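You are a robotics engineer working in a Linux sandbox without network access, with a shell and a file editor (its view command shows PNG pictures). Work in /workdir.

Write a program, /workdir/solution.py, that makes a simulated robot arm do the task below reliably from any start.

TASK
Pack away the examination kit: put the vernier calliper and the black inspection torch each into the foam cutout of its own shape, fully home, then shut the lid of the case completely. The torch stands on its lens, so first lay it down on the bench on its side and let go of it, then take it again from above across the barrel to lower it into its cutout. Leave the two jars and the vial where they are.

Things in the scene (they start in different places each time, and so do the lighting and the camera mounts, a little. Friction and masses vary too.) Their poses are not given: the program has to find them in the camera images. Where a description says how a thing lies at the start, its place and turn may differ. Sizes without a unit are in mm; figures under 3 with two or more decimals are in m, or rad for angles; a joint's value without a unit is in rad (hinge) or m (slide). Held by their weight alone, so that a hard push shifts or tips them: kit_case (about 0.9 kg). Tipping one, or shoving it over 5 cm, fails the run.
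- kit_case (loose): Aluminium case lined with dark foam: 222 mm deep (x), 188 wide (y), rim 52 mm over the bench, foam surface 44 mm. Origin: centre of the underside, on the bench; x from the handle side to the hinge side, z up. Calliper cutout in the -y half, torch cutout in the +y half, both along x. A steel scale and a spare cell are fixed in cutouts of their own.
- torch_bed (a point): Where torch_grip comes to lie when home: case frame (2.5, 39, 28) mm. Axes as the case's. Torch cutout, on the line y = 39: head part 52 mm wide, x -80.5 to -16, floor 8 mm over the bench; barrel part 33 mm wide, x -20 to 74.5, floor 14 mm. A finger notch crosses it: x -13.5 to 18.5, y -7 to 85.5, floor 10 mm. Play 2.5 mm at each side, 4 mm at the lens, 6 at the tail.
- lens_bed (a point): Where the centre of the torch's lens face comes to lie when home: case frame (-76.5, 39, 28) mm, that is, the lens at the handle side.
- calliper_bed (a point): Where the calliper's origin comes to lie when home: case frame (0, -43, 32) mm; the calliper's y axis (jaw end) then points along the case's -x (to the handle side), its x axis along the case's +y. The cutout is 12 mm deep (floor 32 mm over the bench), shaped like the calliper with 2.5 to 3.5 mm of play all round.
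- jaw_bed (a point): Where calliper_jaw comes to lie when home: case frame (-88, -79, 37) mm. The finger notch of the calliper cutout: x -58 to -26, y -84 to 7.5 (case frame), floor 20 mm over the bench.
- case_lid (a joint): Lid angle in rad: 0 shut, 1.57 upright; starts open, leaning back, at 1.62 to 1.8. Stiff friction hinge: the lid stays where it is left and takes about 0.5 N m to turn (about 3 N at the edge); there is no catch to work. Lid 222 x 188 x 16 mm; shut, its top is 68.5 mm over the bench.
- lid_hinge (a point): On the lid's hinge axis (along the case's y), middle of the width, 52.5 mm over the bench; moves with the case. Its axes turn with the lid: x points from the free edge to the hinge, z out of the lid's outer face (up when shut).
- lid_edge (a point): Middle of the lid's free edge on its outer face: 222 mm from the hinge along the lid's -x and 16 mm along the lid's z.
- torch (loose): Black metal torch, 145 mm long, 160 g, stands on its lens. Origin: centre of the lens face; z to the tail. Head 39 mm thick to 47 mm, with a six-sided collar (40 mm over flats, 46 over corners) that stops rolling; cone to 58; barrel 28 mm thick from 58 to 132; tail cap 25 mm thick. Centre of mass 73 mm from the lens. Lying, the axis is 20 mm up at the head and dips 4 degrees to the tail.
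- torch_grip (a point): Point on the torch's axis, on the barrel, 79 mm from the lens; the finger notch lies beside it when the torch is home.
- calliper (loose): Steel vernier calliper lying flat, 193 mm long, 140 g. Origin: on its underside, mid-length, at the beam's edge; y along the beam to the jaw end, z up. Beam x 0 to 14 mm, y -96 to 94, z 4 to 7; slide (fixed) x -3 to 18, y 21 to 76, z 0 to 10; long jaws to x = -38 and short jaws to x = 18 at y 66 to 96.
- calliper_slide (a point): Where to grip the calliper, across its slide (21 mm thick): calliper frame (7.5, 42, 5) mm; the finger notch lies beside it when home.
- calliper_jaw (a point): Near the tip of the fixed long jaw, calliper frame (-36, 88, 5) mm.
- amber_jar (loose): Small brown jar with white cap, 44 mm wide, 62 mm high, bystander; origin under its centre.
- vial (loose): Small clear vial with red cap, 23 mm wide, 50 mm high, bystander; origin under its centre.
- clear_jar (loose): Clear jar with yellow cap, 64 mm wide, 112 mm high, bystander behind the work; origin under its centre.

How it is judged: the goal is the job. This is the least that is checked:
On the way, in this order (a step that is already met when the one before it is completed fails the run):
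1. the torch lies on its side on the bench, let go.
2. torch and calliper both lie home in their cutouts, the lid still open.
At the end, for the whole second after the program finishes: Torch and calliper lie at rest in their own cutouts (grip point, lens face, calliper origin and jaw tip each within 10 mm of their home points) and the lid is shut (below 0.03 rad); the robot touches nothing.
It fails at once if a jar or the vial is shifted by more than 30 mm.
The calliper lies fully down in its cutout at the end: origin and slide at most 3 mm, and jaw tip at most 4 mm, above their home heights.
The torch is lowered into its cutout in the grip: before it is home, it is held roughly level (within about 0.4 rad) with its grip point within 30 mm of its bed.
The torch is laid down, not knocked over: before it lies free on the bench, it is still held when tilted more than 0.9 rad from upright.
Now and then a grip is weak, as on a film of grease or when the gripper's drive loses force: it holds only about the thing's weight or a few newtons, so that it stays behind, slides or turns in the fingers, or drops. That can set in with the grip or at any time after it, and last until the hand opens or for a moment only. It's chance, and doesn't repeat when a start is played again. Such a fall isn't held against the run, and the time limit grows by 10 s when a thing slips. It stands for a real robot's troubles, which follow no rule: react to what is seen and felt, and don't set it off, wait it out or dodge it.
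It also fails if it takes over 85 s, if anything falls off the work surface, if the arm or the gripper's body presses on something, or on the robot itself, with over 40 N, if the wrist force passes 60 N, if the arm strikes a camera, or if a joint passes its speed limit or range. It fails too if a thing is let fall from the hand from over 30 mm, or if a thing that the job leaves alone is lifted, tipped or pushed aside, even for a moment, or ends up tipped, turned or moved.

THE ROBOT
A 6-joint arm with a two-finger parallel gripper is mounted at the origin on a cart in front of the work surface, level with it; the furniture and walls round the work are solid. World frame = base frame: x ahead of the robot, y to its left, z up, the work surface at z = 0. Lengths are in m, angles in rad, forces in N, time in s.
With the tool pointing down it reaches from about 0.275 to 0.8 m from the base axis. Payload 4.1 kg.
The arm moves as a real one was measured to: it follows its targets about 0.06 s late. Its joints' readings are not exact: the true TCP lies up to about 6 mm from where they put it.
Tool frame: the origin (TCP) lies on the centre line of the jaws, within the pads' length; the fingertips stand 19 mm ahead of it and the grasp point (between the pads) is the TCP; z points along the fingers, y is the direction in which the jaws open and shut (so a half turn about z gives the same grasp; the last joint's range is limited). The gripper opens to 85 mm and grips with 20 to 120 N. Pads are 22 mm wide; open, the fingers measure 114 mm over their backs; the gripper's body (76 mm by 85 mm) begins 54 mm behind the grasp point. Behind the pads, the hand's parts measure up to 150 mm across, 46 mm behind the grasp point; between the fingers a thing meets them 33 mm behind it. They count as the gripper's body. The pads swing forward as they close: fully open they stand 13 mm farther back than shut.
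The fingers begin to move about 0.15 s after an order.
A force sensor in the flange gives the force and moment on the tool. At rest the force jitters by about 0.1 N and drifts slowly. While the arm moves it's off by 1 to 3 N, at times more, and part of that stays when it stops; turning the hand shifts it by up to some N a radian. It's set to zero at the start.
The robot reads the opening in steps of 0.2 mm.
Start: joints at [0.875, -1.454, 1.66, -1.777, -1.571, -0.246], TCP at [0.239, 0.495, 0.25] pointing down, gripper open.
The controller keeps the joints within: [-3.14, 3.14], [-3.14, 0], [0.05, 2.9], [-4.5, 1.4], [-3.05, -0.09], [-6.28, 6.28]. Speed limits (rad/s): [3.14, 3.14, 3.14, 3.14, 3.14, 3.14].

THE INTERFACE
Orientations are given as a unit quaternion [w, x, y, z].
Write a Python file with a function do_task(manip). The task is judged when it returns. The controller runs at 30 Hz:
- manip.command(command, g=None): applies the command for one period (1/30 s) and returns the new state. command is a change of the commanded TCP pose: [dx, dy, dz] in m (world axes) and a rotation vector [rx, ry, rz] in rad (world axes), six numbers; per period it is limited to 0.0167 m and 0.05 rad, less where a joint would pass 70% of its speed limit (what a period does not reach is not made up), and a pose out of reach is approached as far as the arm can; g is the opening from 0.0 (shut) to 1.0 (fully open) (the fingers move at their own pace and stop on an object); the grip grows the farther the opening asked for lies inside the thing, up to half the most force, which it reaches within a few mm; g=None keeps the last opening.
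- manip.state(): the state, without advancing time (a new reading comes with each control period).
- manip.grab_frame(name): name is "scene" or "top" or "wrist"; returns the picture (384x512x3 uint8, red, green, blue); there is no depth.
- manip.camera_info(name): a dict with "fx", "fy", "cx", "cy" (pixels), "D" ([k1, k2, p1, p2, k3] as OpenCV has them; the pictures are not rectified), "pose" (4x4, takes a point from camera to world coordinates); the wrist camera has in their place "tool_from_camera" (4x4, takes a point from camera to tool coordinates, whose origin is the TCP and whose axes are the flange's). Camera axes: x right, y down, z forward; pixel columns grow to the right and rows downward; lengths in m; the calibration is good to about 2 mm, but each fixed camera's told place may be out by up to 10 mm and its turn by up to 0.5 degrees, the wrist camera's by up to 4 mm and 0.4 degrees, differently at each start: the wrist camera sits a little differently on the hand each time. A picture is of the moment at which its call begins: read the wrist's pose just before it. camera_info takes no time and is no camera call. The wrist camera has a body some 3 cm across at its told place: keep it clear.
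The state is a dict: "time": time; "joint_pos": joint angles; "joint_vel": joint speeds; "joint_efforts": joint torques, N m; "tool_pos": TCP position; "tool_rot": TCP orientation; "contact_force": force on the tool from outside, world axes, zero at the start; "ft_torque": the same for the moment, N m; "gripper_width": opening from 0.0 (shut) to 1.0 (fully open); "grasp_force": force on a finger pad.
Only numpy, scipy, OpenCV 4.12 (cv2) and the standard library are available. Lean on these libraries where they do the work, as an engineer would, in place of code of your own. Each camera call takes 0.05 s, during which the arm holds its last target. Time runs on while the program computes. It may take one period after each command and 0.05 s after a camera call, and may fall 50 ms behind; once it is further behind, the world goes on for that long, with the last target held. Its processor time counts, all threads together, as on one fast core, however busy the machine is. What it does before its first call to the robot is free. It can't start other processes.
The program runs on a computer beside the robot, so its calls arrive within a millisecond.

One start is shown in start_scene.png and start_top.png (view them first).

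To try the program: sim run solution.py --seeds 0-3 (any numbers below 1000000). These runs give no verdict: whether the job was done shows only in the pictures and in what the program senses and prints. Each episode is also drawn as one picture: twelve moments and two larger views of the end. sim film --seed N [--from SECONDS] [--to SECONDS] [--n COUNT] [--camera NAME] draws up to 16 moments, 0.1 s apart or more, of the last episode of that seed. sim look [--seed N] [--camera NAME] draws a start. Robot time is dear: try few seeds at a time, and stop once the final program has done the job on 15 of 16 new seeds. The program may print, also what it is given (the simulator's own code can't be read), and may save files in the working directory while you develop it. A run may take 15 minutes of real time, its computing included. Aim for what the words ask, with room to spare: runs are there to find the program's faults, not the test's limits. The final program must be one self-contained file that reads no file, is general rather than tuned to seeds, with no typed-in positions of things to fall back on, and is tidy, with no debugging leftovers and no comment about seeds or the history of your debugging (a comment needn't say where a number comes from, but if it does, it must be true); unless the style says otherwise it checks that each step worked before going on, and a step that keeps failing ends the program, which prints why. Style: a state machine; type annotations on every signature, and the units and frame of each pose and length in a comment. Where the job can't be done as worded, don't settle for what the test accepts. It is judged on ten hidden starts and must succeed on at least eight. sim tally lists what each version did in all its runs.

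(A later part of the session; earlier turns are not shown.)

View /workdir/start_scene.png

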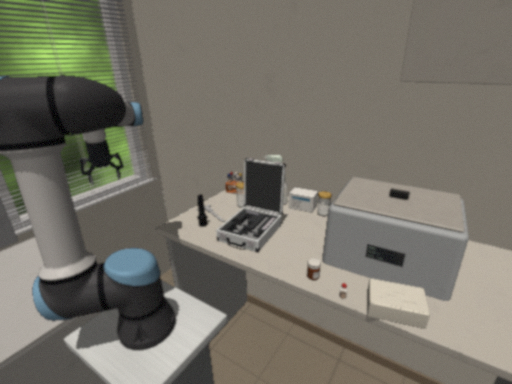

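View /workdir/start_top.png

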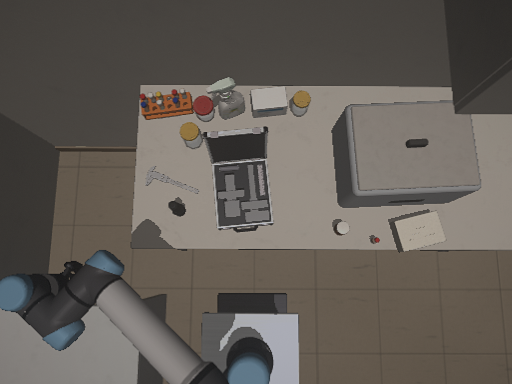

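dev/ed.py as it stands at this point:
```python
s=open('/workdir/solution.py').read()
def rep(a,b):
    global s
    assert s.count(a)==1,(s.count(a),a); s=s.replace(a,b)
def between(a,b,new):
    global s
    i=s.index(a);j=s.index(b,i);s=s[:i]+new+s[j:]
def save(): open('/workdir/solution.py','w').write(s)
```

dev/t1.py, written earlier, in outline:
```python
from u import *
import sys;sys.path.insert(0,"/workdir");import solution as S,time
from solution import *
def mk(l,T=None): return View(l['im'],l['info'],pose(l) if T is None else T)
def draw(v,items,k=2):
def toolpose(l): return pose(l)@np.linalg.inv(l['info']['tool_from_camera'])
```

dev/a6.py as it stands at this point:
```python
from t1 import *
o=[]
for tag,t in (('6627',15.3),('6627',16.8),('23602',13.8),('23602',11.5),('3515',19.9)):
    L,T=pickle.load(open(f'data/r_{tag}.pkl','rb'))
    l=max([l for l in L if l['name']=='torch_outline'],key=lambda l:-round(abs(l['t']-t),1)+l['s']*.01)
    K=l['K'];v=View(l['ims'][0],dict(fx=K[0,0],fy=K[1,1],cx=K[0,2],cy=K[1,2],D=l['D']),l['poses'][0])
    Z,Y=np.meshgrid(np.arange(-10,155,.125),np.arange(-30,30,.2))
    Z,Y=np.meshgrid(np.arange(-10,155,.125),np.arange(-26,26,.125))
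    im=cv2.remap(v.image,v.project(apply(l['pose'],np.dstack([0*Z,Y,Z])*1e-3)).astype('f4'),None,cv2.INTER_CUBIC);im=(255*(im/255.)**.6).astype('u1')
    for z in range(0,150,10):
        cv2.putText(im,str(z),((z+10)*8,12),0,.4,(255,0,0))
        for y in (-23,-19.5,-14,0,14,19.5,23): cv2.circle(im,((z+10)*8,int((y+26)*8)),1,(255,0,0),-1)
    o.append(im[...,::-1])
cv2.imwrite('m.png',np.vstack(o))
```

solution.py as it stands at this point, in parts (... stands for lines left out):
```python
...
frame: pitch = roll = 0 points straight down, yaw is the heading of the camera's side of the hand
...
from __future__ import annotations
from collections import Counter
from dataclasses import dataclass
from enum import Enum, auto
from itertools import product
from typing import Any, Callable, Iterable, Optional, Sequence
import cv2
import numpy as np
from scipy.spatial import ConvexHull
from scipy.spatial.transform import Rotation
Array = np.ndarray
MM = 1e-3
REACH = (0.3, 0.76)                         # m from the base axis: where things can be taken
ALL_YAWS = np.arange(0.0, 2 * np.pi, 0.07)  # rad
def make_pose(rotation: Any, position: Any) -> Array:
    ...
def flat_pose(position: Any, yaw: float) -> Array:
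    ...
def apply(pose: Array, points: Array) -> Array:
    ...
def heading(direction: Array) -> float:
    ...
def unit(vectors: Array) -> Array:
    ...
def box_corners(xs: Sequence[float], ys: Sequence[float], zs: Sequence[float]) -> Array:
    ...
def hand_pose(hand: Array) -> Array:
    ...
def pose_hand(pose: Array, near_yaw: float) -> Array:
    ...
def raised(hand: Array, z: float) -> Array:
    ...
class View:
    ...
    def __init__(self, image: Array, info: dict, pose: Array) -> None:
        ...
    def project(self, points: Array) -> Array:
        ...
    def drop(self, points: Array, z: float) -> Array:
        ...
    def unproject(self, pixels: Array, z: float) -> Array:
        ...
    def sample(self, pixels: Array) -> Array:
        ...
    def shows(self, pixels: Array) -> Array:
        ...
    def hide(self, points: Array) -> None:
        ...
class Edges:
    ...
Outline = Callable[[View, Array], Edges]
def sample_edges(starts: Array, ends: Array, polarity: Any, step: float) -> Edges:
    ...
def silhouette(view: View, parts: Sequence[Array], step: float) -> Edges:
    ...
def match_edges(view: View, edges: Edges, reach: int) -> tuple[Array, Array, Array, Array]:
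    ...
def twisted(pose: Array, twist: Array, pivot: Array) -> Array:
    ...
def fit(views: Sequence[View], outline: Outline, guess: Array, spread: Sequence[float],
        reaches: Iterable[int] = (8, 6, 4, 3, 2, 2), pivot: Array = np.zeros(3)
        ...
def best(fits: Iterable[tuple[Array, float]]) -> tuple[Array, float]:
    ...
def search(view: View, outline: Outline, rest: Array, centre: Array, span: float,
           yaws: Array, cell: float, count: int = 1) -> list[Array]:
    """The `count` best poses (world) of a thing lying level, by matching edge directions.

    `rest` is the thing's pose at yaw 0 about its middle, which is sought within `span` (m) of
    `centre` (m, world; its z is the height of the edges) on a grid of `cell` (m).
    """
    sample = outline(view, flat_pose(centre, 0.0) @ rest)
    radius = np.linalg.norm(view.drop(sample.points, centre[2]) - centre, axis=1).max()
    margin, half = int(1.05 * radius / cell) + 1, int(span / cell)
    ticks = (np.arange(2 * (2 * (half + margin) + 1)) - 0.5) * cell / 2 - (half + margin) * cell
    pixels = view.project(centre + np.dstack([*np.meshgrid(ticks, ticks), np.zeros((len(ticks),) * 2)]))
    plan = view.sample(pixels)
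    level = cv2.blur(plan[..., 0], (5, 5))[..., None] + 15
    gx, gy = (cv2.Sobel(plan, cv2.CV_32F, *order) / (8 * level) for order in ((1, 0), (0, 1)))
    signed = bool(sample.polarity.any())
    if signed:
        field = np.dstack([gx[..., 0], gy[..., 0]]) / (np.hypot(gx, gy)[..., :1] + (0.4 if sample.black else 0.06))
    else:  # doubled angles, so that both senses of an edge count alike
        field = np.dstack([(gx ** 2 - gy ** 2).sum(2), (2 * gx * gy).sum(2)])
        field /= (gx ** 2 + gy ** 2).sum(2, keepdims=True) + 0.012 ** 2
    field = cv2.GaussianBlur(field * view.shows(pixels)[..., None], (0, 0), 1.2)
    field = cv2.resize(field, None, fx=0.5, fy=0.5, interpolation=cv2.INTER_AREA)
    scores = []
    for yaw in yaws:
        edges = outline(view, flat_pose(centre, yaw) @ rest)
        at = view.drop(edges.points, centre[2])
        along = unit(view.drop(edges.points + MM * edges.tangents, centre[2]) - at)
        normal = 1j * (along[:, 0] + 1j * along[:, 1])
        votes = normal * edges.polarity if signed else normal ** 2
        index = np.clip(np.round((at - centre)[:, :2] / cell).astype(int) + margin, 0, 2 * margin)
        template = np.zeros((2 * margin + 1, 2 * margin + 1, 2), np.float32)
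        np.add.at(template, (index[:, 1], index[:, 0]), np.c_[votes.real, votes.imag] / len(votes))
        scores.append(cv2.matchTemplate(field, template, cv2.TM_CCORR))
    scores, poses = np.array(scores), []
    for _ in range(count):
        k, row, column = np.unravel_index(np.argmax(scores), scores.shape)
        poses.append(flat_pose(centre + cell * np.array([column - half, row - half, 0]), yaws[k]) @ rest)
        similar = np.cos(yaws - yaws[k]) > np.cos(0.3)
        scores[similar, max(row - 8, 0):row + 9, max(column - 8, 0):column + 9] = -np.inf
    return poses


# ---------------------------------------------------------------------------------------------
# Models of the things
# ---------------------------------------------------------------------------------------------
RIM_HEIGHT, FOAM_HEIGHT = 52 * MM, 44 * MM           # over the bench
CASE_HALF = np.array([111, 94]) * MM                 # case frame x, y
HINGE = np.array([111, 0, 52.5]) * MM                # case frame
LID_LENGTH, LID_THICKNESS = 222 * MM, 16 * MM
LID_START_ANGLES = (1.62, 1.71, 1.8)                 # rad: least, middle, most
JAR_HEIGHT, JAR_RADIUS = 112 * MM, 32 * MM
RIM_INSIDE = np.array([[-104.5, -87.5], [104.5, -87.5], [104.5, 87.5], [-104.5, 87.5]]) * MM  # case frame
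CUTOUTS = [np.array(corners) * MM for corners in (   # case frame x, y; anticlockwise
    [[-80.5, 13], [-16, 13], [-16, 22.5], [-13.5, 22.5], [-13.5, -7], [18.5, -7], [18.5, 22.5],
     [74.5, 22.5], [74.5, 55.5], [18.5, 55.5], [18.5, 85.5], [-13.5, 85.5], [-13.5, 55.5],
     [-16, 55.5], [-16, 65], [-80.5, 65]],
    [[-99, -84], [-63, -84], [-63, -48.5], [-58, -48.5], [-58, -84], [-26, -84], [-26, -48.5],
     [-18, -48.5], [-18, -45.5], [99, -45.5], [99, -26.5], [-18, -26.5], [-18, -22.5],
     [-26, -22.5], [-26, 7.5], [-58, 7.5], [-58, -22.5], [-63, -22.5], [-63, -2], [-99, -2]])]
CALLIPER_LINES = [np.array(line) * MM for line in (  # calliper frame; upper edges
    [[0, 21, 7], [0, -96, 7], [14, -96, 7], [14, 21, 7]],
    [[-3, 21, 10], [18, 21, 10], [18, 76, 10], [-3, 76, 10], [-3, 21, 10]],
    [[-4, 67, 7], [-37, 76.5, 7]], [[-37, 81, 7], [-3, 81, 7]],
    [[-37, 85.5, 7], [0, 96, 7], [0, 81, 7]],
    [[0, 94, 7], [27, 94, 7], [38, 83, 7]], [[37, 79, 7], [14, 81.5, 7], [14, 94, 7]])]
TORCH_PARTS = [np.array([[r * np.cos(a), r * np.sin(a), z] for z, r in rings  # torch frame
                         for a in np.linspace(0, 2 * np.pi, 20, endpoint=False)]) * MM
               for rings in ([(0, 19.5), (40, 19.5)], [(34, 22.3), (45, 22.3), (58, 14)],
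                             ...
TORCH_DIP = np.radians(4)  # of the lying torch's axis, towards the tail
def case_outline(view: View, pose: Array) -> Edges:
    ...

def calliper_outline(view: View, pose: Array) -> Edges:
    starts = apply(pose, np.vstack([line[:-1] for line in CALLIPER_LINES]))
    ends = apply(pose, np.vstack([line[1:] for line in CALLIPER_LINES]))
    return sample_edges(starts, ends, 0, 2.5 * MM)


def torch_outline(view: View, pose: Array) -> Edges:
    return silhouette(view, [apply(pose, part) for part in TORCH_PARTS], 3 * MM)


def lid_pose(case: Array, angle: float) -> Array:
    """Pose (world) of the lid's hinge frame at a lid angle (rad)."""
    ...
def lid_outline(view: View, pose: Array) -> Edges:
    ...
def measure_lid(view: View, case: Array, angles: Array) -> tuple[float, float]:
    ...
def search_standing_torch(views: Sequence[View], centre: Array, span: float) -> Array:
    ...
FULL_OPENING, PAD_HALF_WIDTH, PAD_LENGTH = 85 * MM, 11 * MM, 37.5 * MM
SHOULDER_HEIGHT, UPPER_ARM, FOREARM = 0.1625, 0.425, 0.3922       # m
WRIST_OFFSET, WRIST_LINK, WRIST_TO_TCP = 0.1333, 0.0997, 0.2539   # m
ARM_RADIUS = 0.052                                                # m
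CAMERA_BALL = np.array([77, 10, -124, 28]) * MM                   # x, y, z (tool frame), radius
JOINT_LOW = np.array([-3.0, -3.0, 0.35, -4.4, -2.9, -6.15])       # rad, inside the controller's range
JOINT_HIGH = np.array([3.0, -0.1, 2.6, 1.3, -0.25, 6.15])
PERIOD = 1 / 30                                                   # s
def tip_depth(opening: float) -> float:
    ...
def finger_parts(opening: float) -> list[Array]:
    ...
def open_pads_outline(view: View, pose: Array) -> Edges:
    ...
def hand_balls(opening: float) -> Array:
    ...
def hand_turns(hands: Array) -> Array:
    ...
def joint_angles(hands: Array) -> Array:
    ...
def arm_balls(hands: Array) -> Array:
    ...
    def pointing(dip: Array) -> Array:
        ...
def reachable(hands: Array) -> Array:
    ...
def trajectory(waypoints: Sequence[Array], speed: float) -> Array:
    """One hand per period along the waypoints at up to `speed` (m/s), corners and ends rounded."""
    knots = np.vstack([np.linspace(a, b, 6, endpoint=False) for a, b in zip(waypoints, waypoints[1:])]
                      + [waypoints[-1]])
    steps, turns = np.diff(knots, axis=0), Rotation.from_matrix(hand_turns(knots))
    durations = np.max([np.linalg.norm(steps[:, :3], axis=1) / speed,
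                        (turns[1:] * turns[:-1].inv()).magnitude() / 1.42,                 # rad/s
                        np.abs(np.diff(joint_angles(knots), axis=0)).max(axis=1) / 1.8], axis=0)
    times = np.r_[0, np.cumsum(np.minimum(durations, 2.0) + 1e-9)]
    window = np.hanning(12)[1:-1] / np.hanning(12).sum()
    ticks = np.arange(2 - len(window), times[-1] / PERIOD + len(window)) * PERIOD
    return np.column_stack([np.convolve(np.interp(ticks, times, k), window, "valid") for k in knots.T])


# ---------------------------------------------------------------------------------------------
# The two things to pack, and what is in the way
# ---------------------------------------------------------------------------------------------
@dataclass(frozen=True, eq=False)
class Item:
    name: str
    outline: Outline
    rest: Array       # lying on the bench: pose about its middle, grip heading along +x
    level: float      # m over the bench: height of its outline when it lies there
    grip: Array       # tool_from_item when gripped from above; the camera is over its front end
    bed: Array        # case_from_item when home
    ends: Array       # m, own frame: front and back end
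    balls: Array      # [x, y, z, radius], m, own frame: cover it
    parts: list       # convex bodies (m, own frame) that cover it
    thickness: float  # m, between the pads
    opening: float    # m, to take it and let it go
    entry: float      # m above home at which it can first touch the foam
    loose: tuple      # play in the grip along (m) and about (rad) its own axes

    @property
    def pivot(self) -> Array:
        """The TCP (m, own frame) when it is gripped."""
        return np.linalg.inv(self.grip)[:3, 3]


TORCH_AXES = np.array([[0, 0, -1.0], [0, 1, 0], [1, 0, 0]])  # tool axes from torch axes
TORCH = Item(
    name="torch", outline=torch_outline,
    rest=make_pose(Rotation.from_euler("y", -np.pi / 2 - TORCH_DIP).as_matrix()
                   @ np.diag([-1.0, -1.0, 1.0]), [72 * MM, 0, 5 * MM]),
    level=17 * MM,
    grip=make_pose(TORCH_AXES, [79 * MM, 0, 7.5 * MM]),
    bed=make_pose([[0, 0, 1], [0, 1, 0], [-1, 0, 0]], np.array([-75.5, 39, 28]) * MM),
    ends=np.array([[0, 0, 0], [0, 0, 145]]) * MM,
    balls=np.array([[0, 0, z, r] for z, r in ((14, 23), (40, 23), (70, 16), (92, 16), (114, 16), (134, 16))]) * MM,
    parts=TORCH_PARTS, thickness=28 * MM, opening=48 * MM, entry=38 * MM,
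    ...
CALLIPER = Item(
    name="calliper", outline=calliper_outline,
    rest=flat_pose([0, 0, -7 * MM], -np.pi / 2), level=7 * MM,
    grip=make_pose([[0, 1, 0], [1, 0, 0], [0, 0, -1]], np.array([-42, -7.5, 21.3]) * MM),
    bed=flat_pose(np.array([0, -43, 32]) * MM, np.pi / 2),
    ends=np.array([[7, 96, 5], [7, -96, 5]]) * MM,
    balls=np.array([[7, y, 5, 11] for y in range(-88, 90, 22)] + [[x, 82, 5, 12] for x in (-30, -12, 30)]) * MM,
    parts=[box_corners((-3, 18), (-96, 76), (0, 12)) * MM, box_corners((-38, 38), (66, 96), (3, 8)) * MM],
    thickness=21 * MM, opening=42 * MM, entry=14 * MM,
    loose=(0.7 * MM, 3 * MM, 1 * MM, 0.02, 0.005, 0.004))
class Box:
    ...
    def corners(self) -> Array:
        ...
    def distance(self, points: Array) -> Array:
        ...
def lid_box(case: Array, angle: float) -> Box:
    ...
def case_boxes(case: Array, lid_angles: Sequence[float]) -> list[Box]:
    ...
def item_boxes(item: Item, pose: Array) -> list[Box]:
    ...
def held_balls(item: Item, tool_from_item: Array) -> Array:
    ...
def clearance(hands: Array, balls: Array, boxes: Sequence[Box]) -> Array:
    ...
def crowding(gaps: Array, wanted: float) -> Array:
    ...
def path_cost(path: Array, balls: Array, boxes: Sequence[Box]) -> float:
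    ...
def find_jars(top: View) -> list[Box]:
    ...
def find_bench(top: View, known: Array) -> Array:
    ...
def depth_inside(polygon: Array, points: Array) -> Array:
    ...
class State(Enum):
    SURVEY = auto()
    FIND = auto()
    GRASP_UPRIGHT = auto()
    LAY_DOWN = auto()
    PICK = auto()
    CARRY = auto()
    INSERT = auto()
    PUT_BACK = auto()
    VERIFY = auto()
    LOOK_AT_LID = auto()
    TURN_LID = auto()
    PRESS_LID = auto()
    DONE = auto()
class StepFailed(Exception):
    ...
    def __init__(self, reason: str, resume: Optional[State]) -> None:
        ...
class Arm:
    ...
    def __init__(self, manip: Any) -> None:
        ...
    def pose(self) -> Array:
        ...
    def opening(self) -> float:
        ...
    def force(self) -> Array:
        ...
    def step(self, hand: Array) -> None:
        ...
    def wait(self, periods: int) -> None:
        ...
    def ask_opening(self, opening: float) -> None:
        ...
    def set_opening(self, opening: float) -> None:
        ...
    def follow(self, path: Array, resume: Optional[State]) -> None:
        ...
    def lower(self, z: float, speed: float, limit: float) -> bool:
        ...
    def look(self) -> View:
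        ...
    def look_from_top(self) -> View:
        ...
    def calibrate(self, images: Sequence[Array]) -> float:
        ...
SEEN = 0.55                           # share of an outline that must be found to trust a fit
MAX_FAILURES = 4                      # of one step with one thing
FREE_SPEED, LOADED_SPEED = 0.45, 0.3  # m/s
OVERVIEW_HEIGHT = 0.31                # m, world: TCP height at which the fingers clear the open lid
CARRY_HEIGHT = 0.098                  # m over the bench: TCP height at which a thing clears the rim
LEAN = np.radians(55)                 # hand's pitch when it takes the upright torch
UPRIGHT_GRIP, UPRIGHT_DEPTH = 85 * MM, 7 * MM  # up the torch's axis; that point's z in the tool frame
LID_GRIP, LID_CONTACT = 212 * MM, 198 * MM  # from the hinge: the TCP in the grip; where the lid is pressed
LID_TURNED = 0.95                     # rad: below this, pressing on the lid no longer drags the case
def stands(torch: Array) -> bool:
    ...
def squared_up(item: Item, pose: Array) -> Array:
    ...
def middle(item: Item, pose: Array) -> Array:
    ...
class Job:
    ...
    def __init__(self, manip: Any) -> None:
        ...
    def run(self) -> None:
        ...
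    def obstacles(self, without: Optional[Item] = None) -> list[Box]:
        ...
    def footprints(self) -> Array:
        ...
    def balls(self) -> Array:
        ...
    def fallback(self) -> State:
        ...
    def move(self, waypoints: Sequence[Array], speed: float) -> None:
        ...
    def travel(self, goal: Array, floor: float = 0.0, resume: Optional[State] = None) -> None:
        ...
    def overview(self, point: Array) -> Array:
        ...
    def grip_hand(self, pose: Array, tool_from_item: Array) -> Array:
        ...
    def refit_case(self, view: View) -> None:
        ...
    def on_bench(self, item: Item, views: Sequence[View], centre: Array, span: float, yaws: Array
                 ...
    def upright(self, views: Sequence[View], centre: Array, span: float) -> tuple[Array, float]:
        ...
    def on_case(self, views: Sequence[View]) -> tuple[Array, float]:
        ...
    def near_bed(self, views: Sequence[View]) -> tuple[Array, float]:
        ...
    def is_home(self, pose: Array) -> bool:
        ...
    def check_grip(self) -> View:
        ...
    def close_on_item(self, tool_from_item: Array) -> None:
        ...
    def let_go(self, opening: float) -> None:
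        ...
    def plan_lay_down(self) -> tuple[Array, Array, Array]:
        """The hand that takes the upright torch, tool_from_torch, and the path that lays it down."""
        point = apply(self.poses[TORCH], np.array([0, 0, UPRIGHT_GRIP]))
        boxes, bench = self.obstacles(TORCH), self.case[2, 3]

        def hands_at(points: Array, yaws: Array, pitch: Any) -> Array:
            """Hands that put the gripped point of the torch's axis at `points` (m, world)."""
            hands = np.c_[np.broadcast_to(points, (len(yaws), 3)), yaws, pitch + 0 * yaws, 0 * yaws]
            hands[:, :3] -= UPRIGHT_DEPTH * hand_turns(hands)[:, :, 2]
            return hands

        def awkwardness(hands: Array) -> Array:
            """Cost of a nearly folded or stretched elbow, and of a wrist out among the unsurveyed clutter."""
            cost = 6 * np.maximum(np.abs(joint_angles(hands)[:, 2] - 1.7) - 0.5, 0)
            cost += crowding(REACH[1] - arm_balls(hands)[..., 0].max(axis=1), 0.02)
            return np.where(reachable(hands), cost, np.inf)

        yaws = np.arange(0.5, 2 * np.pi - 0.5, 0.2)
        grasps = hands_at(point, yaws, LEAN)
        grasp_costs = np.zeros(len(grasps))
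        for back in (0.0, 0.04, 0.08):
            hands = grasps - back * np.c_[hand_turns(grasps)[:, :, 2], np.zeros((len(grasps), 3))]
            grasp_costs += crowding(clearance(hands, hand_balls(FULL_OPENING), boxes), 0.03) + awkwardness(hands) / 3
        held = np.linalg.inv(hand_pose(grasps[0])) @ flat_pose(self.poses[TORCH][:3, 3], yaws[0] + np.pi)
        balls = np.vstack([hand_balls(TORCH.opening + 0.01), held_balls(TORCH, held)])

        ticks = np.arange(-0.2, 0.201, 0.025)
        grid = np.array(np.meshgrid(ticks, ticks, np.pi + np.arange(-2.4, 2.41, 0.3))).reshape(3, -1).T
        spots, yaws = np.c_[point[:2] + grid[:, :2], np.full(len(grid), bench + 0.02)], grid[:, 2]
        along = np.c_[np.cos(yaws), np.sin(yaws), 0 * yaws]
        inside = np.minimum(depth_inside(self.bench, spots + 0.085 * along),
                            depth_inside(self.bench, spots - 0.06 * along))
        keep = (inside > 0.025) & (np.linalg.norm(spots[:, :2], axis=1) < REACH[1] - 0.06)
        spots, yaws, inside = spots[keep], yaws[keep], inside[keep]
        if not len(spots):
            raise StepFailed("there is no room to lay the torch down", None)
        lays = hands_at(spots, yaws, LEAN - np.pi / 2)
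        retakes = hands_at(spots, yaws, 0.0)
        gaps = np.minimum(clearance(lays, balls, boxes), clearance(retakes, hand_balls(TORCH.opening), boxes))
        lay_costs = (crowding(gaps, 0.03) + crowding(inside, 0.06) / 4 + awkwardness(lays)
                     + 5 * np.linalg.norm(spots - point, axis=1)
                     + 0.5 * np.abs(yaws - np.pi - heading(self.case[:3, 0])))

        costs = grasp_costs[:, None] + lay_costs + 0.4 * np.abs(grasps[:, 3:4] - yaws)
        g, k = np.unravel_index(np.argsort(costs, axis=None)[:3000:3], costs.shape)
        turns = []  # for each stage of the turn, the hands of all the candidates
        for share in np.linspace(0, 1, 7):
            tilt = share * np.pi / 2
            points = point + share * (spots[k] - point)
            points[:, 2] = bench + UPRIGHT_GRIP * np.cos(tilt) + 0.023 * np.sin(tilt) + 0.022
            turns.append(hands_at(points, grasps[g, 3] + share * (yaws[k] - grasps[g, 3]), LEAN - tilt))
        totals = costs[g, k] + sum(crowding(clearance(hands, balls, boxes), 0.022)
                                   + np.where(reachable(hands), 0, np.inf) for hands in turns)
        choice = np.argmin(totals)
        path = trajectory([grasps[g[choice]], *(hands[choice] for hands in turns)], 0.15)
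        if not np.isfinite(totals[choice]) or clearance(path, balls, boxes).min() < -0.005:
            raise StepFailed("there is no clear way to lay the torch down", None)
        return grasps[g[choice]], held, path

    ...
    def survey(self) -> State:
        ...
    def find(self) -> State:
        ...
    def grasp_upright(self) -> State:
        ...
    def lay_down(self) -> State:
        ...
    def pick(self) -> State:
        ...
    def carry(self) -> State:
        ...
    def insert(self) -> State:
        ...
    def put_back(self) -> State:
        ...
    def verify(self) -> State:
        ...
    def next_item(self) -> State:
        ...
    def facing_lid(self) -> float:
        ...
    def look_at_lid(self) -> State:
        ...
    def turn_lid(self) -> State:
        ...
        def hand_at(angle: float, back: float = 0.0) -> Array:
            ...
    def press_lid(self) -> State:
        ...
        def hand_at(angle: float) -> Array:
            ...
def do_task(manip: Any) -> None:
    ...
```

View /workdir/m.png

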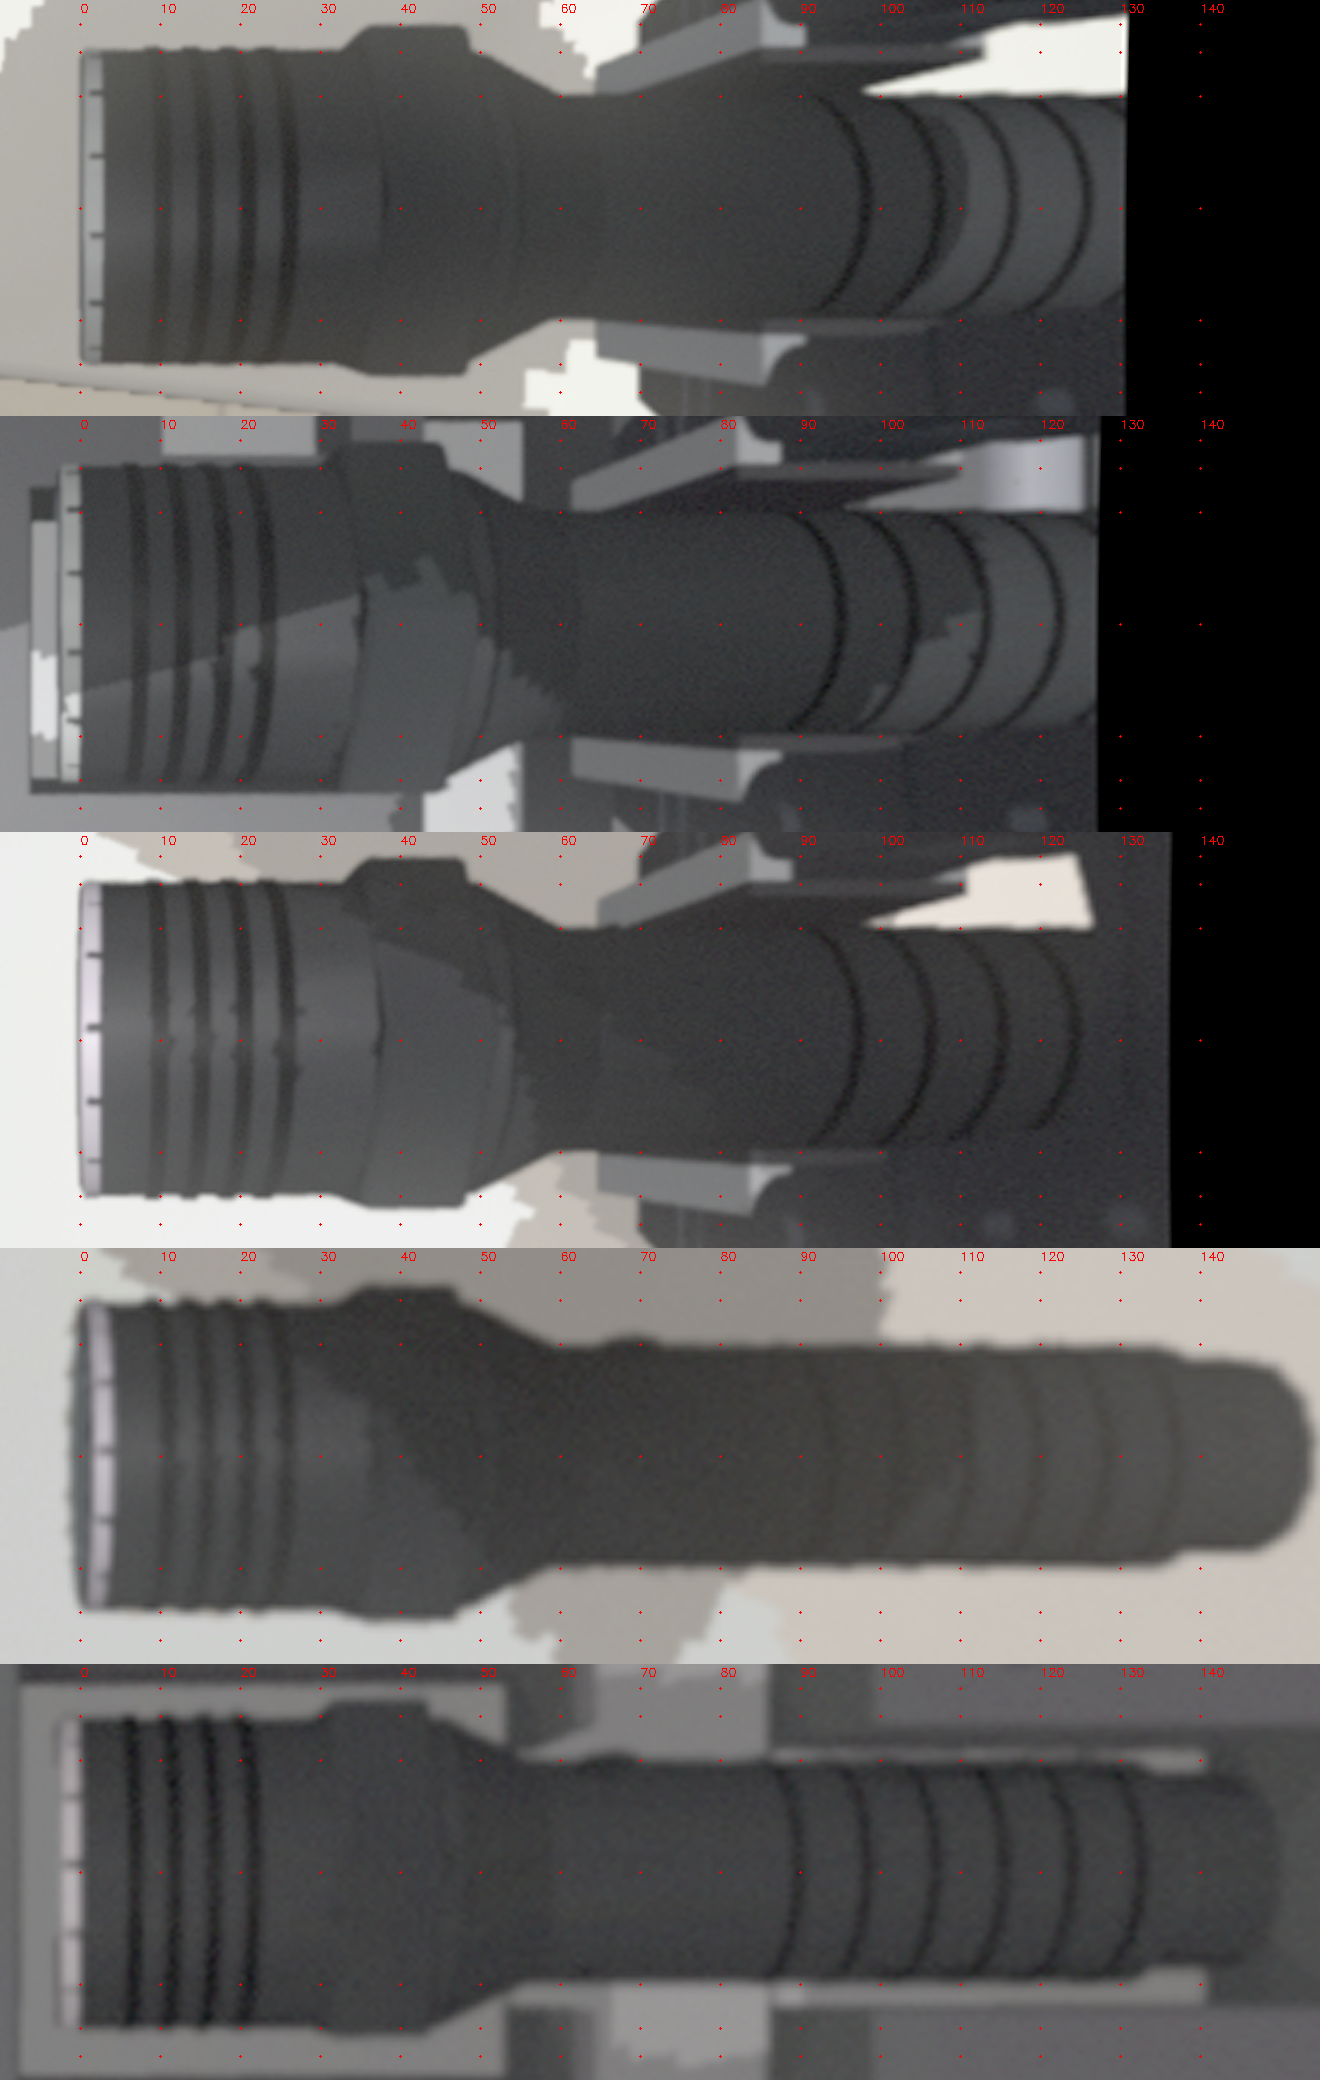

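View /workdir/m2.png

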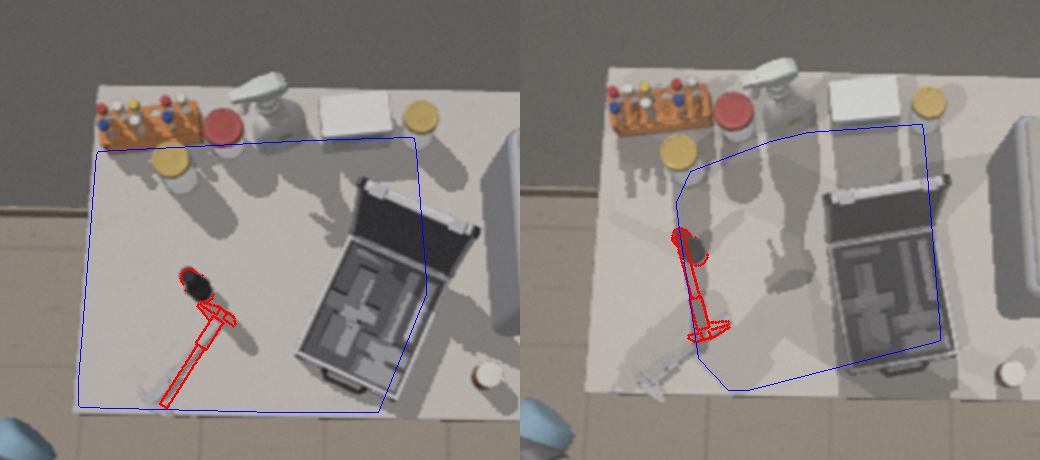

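```bash
cd /workdir; cat > dev/e.py <<'E'
from ed import *
between("               for rings in","TORCH_DIP",'''               for rings in ([(0, 19.5), (40, 19.5)], [(32, 19.5), (35, 22), (47, 22)], [(47, 20), (58.5, 14)],
                             [(50, 13.9), (132, 13.9)], [(120, 12.3), (145, 12.3)])]
BEZEL_WIDTH, BEZEL_RADIUS = 2.8 * MM, 19.5 * MM  # the bright ring round the lens
''')
rep('''    return silhouette(view, [apply(pose, part) for part in TORCH_PARTS], 3 * MM)''',
'''    """The black body's silhouette, closed at the front by its border with the bezel."""
    body = silhouette(view, [apply(pose, part) for part in TORCH_PARTS], 3 * MM)
    behind = (body.points - pose[:3, 3]) @ pose[:3, 2] > BEZEL_WIDTH
    angles = np.linspace(0, 2 * np.pi, 48, endpoint=False)
    outward = np.c_[np.cos(angles), np.sin(angles), 0 * angles] @ pose[:3, :3].T
    border = pose[:3, 3] + BEZEL_WIDTH * pose[:3, 2] + BEZEL_RADIUS * outward
    facing = (outward * unit(view.pose[:3, 3] - border)).sum(axis=1) > 0.15
    return Edges(np.vstack([body.points[behind], border[facing]]),
                 np.vstack([body.tangents[behind], np.cross(outward[facing], pose[:3, 2])]),
                 np.ones(behind.sum() + facing.sum()), True)''')
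rep("clearance(path, balls, boxes).min() < -0.005","clearance(path[len(path) // 3:], balls, boxes).min() < -0.005")
rep("parts=TORCH_PARTS, thickness","parts=[np.vstack(TORCH_PARTS[:3]), np.vstack(TORCH_PARTS[3:])],\n    thickness")
save()
E
python3 dev/e.py; cat > dev/re.py <<'E'
from t1 import *
def views(l):
    K=l['K'];vs=[]
    for im,p,f in zip(l['ims'],l['poses'],l['free']):
        v=View(im,dict(fx=K[0,0],fy=K[1,1],cx=K[0,2],cy=K[1,2],D=l['D']),p);v.free=f;vs.append(v)
    return vs
if __name__=='__main__':
  o=[]
  for tag in ('6627','23602','3515','84151','20906'):
    L,T=pickle.load(open(f'data/r_{tag}.pkl','rb'));done=set()
    for l in sorted(L,key=lambda l:(l['t'],-l['s'])):
        if l['name']!='torch_outline' or l['t'] in done or l['t']>(26 if tag!='20906' else 4): continue
        done.add(l['t']);vs=views(l);g=l['guess']
        if stands(g): g=search_standing_torch(vs,g[:3,3],.02)
        t=time.process_time();p,s=fit(vs,torch_outline,g,l['spread'],(12,8,6,4,3,2,2),TORCH.pivot);d=np.linalg.inv(g)@p
        print(tag,round(l['t'],1),'%.2f -> %.2f'%(l['s'],s),(p[:3,3]*1e3).round(1),(d[:3,3]*1e3).round(1),Ro.from_matrix(d[:3,:3]).as_rotvec().round(3),round(time.process_time()-t,3))
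        o.append(cv2.resize(draw(vs[0],[(torch_outline,p)],2)[:,200:800],None,fx=.55,fy=.55,interpolation=cv2.INTER_AREA))
  while len(o)%6:o.append(o[0]*0)
  cv2.imwrite('m.png',np.vstack([np.hstack(o[i:i+6]) for i in range(0,len(o),6)]))
E
mv dev/re.py dev/refit.py; python3 dev/refit.py
```

View /workdir/m.png

```text
6627 3.9 0.61 -> 0.65 [447.4 312.3  -0. ] [ 0.  1. -0.] [-0.  0.  0.] 0.077
6627 6.1 0.72 -> 0.80 [448.2 314.8   0.1] [  3.1 -14.3   0.1] [-0. -0. -0.] 0.055
6627 13.1 0.82 -> 0.85 [387.4 234.5  22.9] [-0.3 -0.4 -0.9] [-0.004 -0.    -0.   ] 0.039
6627 15.3 0.71 -> 0.77 [387.4 234.3  48.5] [-1.2 -0.1 -0.7] [-0.     0.009  0.   ] 0.049
6627 16.8 0.47 -> 0.66 [427.   56.9  90.6] [ 0.6 -0.2 -0.5] [-0.    -0.006 -0.   ] 0.043
6627 24.7 0.77 -> 0.83 [387.2 233.9  22.9] [-0.3 -0.3 -1.2] [-0.011  0.    -0.   ] 0.087
23602 3.4 0.88 -> 0.80 [622.6 276.4  -0.1] [ 0.6  1.4 -0.1] [ 0. -0.  0.] 0.037
23602 4.9 0.69 -> 0.61 [622.8 276.8   0.4] [2.5 0.5 0.4] [-0.  0. -0.] 0.039
23602 11.5 0.90 -> 0.87 [496.1 307.   22.3] [-0.4  0.3 -0.7] [-0.009 -0.001  0.   ] 0.045
23602 13.8 0.81 -> 0.77 [495.8 306.8  47.6] [-0.5 -0.3 -0.7] [-0.001  0.    -0.   ] 0.038
23602 15.2 0.67 -> 0.80 [462.8  40.8  90.6] [ 0.5 -0.2 -0.2] [-0.001 -0.004 -0.   ] 0.039
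23602 19.9 0.82 -> 0.83 [463.3  40.7  26.7] [ 1.6  0.  -0.6] [0. 0. 0.] 0.027
3515 3.4 0.92 -> 0.78 [604.3 237.2  -0.1] [ 1.3 -0.8 -0.1] [-0. -0. -0.] 0.025
3515 5.1 0.81 -> 0.69 [607.8 238.9  -0.6] [-6.5 -4.2 -0.6] [-0. -0. -0.] 0.026
3515 12.1 0.96 -> 0.89 [508.9  47.   21.9] [-0.  -0.3 -1. ] [-0.003 -0.     0.   ] 0.027
3515 14.3 0.96 -> 0.75 [509.2  47.   47.7] [-1.  -0.2 -0.2] [ 0.     0.004 -0.   ] 0.023
3515 15.5 0.79 -> 0.78 [443.7 -88.6  91.2] [-0.2 -0.  -0.4] [ 0. -0.  0.] 0.037
3515 20.3 0.80 -> 0.87 [444.7 -88.8  27.2] [ 1.2 -0.1 -0.6] [-0.    -0.005  0.   ] 0.03
84151 3.2 0.56 -> 0.85 [642.6 275.3  -0.1] [ 4.6 -0.7 -0.1] [ 0. -0. -0.] 0.025
84151 5.9 0.13 -> 0.63 [642.4 269.6  -1. ] [-0.9  6.2 -1. ] [-0.  0.  0.] 0.025
20906 3.3 0.23 -> 0.58 [487.4 145.1   0. ] [5.4 2.1 0. ] [ 0. -0.  0.] 0.024
```

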